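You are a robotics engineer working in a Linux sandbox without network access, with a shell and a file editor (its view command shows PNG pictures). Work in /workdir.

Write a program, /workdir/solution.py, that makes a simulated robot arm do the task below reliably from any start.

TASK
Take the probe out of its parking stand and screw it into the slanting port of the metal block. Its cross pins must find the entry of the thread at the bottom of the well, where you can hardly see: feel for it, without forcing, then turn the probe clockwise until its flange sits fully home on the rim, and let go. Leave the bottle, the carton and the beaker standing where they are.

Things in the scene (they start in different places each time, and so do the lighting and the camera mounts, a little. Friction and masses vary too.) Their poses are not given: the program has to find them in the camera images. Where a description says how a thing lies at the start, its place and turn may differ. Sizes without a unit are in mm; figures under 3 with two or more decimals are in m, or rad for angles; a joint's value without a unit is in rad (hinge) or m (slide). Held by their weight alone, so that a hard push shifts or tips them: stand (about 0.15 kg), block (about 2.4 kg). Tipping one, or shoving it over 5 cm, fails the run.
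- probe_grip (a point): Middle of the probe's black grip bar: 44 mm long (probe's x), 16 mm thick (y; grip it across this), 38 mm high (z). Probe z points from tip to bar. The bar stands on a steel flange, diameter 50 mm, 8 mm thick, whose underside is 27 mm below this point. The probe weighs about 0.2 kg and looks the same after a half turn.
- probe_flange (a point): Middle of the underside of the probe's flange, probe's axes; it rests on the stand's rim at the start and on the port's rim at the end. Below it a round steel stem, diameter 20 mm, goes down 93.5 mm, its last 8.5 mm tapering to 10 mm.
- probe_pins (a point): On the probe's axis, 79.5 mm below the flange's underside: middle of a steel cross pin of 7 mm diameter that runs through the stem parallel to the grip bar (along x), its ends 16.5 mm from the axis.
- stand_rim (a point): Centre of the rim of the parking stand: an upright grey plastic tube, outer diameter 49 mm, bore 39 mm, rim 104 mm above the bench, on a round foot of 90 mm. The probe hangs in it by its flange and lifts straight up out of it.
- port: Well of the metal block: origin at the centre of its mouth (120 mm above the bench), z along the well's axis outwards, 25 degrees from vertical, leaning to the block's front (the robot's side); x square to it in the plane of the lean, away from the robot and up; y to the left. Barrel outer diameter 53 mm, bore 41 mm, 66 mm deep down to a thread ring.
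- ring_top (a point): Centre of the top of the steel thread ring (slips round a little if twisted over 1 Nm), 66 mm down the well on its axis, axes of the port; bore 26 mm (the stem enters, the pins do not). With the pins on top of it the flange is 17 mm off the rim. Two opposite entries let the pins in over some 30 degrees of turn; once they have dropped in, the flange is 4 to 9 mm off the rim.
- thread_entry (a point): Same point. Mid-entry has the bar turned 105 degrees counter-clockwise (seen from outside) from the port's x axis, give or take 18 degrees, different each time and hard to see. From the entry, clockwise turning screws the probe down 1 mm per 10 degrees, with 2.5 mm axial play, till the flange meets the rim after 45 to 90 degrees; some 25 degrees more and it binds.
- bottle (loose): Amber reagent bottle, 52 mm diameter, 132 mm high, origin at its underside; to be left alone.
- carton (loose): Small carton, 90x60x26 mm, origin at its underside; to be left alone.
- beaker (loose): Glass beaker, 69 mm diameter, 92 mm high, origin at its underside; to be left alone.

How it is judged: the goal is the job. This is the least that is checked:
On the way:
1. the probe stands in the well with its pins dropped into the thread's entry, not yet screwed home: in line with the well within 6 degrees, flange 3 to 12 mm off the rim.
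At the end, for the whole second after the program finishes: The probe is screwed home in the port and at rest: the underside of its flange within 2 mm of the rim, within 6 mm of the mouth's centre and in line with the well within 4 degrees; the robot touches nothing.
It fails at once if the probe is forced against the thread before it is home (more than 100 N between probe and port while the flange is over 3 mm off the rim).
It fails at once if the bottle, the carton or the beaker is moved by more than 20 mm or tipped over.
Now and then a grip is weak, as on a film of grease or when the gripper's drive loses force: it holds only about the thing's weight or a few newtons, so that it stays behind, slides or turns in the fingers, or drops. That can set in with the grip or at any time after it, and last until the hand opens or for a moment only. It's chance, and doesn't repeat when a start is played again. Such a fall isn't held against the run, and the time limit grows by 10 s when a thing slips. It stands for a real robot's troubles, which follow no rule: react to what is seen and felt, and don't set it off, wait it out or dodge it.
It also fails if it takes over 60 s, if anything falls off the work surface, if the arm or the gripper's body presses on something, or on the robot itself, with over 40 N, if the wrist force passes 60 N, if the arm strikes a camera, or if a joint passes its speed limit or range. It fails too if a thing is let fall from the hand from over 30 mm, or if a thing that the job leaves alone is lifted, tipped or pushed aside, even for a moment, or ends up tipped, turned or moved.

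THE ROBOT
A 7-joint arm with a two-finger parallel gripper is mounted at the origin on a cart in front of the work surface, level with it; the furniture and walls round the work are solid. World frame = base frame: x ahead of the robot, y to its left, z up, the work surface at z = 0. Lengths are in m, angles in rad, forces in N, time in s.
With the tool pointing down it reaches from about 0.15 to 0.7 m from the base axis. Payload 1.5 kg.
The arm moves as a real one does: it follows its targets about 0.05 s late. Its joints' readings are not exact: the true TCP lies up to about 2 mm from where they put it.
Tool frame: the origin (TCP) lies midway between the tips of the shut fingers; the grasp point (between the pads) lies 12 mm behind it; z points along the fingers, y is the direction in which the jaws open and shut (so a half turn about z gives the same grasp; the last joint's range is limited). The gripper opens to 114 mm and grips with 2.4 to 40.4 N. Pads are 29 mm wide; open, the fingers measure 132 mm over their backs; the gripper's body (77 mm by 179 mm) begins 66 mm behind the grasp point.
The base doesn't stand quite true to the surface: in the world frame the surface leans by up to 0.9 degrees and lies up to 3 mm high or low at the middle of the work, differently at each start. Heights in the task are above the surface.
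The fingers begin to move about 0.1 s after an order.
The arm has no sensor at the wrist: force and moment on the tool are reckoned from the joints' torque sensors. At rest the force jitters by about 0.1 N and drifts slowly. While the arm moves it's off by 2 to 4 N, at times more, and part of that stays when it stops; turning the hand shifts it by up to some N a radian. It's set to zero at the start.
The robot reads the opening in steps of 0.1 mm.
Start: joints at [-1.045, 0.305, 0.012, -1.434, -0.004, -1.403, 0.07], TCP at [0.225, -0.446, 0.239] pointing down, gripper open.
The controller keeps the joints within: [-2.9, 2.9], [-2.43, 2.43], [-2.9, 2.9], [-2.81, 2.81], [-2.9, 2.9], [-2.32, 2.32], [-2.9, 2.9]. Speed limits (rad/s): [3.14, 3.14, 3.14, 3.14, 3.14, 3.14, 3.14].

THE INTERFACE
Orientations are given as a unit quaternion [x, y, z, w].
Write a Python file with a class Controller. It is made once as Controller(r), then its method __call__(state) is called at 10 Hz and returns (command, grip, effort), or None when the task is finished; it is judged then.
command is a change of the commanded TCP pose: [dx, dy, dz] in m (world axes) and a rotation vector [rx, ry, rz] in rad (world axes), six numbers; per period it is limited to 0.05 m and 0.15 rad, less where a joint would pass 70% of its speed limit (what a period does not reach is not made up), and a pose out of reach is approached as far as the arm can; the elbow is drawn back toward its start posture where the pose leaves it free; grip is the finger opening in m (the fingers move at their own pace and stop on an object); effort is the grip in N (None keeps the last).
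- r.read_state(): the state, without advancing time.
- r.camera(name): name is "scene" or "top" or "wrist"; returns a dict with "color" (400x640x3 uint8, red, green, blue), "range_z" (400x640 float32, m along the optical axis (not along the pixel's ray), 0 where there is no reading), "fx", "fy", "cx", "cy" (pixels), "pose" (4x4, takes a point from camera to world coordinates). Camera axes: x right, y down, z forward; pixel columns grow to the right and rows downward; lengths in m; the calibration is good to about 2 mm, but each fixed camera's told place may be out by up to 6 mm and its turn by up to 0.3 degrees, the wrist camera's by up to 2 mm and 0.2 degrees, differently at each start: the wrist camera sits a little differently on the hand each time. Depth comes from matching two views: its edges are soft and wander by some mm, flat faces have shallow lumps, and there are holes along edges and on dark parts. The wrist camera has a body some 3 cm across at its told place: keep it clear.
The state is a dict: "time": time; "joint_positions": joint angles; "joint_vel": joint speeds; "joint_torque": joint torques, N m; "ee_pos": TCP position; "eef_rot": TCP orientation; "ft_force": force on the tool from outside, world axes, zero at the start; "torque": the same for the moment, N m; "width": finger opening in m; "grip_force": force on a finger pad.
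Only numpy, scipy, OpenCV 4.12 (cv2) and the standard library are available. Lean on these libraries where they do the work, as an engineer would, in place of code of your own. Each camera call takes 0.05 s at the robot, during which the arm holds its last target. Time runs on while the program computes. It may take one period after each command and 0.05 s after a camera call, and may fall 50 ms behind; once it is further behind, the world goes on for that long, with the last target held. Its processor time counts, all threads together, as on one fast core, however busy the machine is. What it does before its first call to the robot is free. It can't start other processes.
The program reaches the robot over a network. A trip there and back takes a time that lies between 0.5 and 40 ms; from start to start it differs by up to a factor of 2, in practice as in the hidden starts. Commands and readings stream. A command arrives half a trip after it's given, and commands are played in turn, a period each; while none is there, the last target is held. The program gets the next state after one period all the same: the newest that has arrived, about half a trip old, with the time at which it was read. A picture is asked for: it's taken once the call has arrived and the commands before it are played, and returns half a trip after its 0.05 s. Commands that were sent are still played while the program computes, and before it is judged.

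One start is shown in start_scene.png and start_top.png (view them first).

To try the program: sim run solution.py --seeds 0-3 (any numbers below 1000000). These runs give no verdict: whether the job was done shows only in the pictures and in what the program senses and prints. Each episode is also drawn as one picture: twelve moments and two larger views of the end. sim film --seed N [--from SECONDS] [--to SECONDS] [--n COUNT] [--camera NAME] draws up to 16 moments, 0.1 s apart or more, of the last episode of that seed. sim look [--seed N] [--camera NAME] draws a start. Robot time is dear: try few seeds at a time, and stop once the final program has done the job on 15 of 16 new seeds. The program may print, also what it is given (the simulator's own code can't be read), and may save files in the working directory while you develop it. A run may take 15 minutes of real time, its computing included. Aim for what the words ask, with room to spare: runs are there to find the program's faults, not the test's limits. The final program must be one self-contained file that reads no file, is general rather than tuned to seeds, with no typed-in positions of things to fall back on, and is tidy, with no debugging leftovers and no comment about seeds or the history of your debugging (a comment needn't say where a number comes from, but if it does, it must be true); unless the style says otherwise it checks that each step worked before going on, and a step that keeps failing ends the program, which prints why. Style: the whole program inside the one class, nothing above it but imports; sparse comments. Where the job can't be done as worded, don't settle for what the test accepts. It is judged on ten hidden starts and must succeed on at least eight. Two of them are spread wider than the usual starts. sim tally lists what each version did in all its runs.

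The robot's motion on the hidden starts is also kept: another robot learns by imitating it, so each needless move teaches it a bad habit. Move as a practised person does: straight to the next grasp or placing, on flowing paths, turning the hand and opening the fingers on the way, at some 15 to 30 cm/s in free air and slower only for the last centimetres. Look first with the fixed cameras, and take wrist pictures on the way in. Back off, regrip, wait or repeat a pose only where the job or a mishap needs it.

View /workdir/start_scene.png

View /workdir/start_top.png

```bash
cd /workdir; ls -la; sim --help; sim run --help; sim look --help; sim film --help; nproc; python3 -V
```

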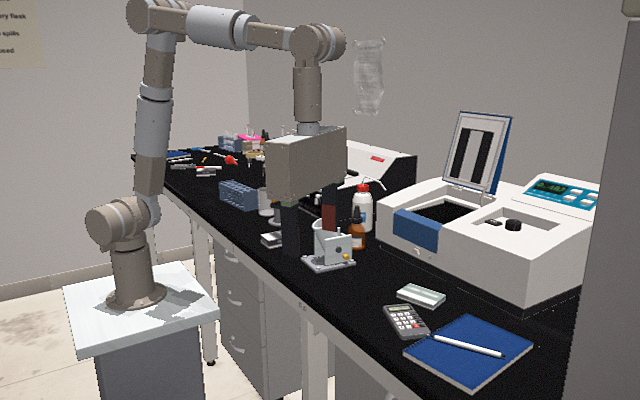

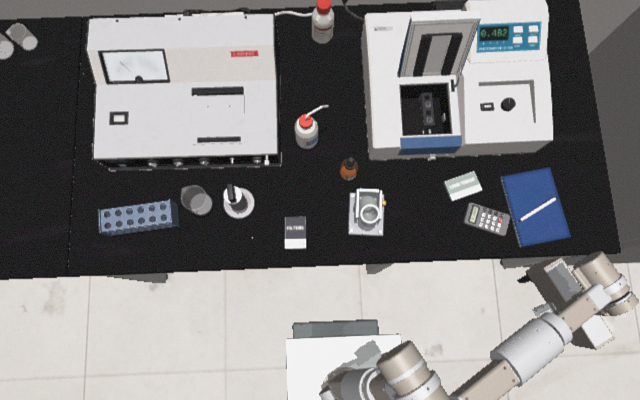

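```text
total 872
drwxr-xr-x  3 agent agent   4096 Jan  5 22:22 .
drwxr-xr-x 23 root  root    4096 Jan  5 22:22 ..
drwxr-xr-x  2 agent agent   4096 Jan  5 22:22 pics
-rw-r--r--  1 agent agent 458755 Jan  1  1970 start_scene.png
-rw-r--r--  1 agent agent 416678 Jan  1  1970 start_top.png
usage: sim [-h] {run,look,film,tally} ...

positional arguments:
  {run,look,film,tally}

options:
  -h, --help            show this help message and exit
usage: sim run [-h] [--seeds SEEDS] [--film] program

positional arguments:
  program

options:
  -h, --help     show this help message and exit
  --seeds SEEDS
  --film
usage: sim look [-h] [--seed SEED] [--camera CAMERA]

options:
  -h, --help       show this help message and exit
  --seed SEED
  --camera CAMERA
usage: sim film [-h] [--seed SEED] [--from START] [--to STOP] [--n N]
                [--camera CAMERA]

options:
  -h, --help       show this help message and exit
  --seed SEED
  --from START
  --to STOP
  --n N
  --camera CAMERA
4
Python 3.13.15
```

```bash
cd /workdir; mkdir -p d; cat > cap.py <<'E'
import numpy as np, pickle, time, os
class Controller:
    def __init__(s,r):
        s.r=r
    def __call__(s,st):
        d={n:s.r.camera(n) for n in ('scene','top','wrist')}
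        d['st']=st
        k=len([f for f in os.listdir('d') if f.startswith('cap')])
        tag='%.6f'%d['top']['pose'][0,3]
        pickle.dump(d,open('d/cap_%s.pkl'%tag,'wb'))
        np.set_printoptions(precision=4,suppress=True)
        print(tag)
        if k==0:
          print(st)
          for n in ('scene','top','wrist'): print(n,[d[n][k] for k in('fx','fy','cx','cy')],d[n]['pose'])
        return None
E
sim run cap.py --seeds 0-7; ls d pics; sim tally
```

```text
seed 0: ran (1.52 s)
  peaks (forces smoothed over 0.04 s; joint_speed as a share of its limit): {'wrist_N': 0.25, 'joint_speed': 0.0}
  printed:
    0.240670
seed 1: ran (1.5 s)
  peaks (forces smoothed over 0.04 s; joint_speed as a share of its limit): {'wrist_N': 0.52, 'joint_speed': 0.01}
  printed:
    0.257257
    {'time': 0.0, 'joint_positions': array([-1.0472,  0.3095,  0.0145, -1.434 ,  0.0012, -1.4014,  0.0678]), 'joint_vel': array([ 0.0104,  0.0011,  0.0021, -0.0006, -0.0153,  0.0087,  0.0094]), 'joint_torque': array([  0.1561, -15.2885,  -0.4682,  10.6058,  -0.3068,  -0.1682,
             0.0258]), 'ee_pos': array([ 0.2273, -0.446 ,  0.2359]), 'eef_rot': array([ 0.8522, -0.5233, -0.0001, -0.0032]), 'ft_force': array([0., 0., 0.]), 'torque': array([ 0.006 , -0.0137,  0.004 ]), 'grip_force': 0.0, 'width': 0.11424}
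    scene [474.14307489319543, 474.14307489319543, 309.1851440290151, 206.72861366558632] [[ 0.8667 -0.1671  0.4701 -0.1203]
     [-0.4987 -0.2654  0.8251 -1.07  ]
     [-0.0131 -0.9495 -0.3134  0.5346]
     [ 0.      0.      0.      1.    ]]
    top [488.02501942059024, 488.02501942059024, 316.4181567603281, 204.8315488314226] [[-0.0189 -0.9834  0.1803  0.2573]
     [-0.9998  0.0179 -0.0075  0.0796]
     [ 0.0042 -0.1804 -0.9836  1.3841]
     [ 0.      0.      0.      1.    ]]
    wrist [429.12533451344007, 429.12533451344007, 317.2665960448251, 193.39083468780245] [[-0.892  -0.4391 -0.1074  0.2649]
     [-0.452   0.8637  0.223  -0.5052]
     [-0.0051  0.2474 -0.9689  0.4013]
     [ 0.      0.      0.      1.    ]]
seed 2: ran (1.49 s)
  peaks (forces smoothed over 0.04 s; joint_speed as a share of its limit): {'wrist_N': 0.2, 'joint_speed': 0.01}
  printed:
    0.222638
seed 3: ran (1.5 s)
  peaks (forces smoothed over 0.04 s; joint_speed as a share of its limit): {'wrist_N': 0.21, 'joint_speed': 0.0}
  printed:
    0.220739
seed 4: ran (1.49 s)
  peaks (forces smoothed over 0.04 s; joint_speed as a share of its limit): {'wrist_N': 0.39, 'joint_speed': 0.01}
  printed:
    0.254434
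seed 5: ran (1.49 s)
  peaks (forces smoothed over 0.04 s; joint_speed as a share of its limit): {'wrist_N': 0.71, 'joint_speed': 0.01}
  printed:
    0.217089
seed 6: ran (1.49 s)
  peaks (forces smoothed over 0.04 s; joint_speed as a share of its limit): {'wrist_N': 0.4, 'joint_speed': 0.01}
  printed:
    0.239564
seed 7: ran (1.49 s)
  peaks (forces smoothed over 0.04 s; joint_speed as a share of its limit): {'wrist_N': 0.25, 'joint_speed': 0.0}
  printed:
    0.231723
8 run
d:
cap_0.217089.pkl
cap_0.220739.pkl
cap_0.222638.pkl
cap_0.231723.pkl
cap_0.239564.pkl
cap_0.240670.pkl
cap_0.254434.pkl
cap_0.257257.pkl

pics:
version 1, cap.py: 8 runs, on seeds 0-7; peak wrist force 1 N, highest fall 0 mm, largest shift of a thing to be left alone 0 mm
The program as it stands hasn't run.
```

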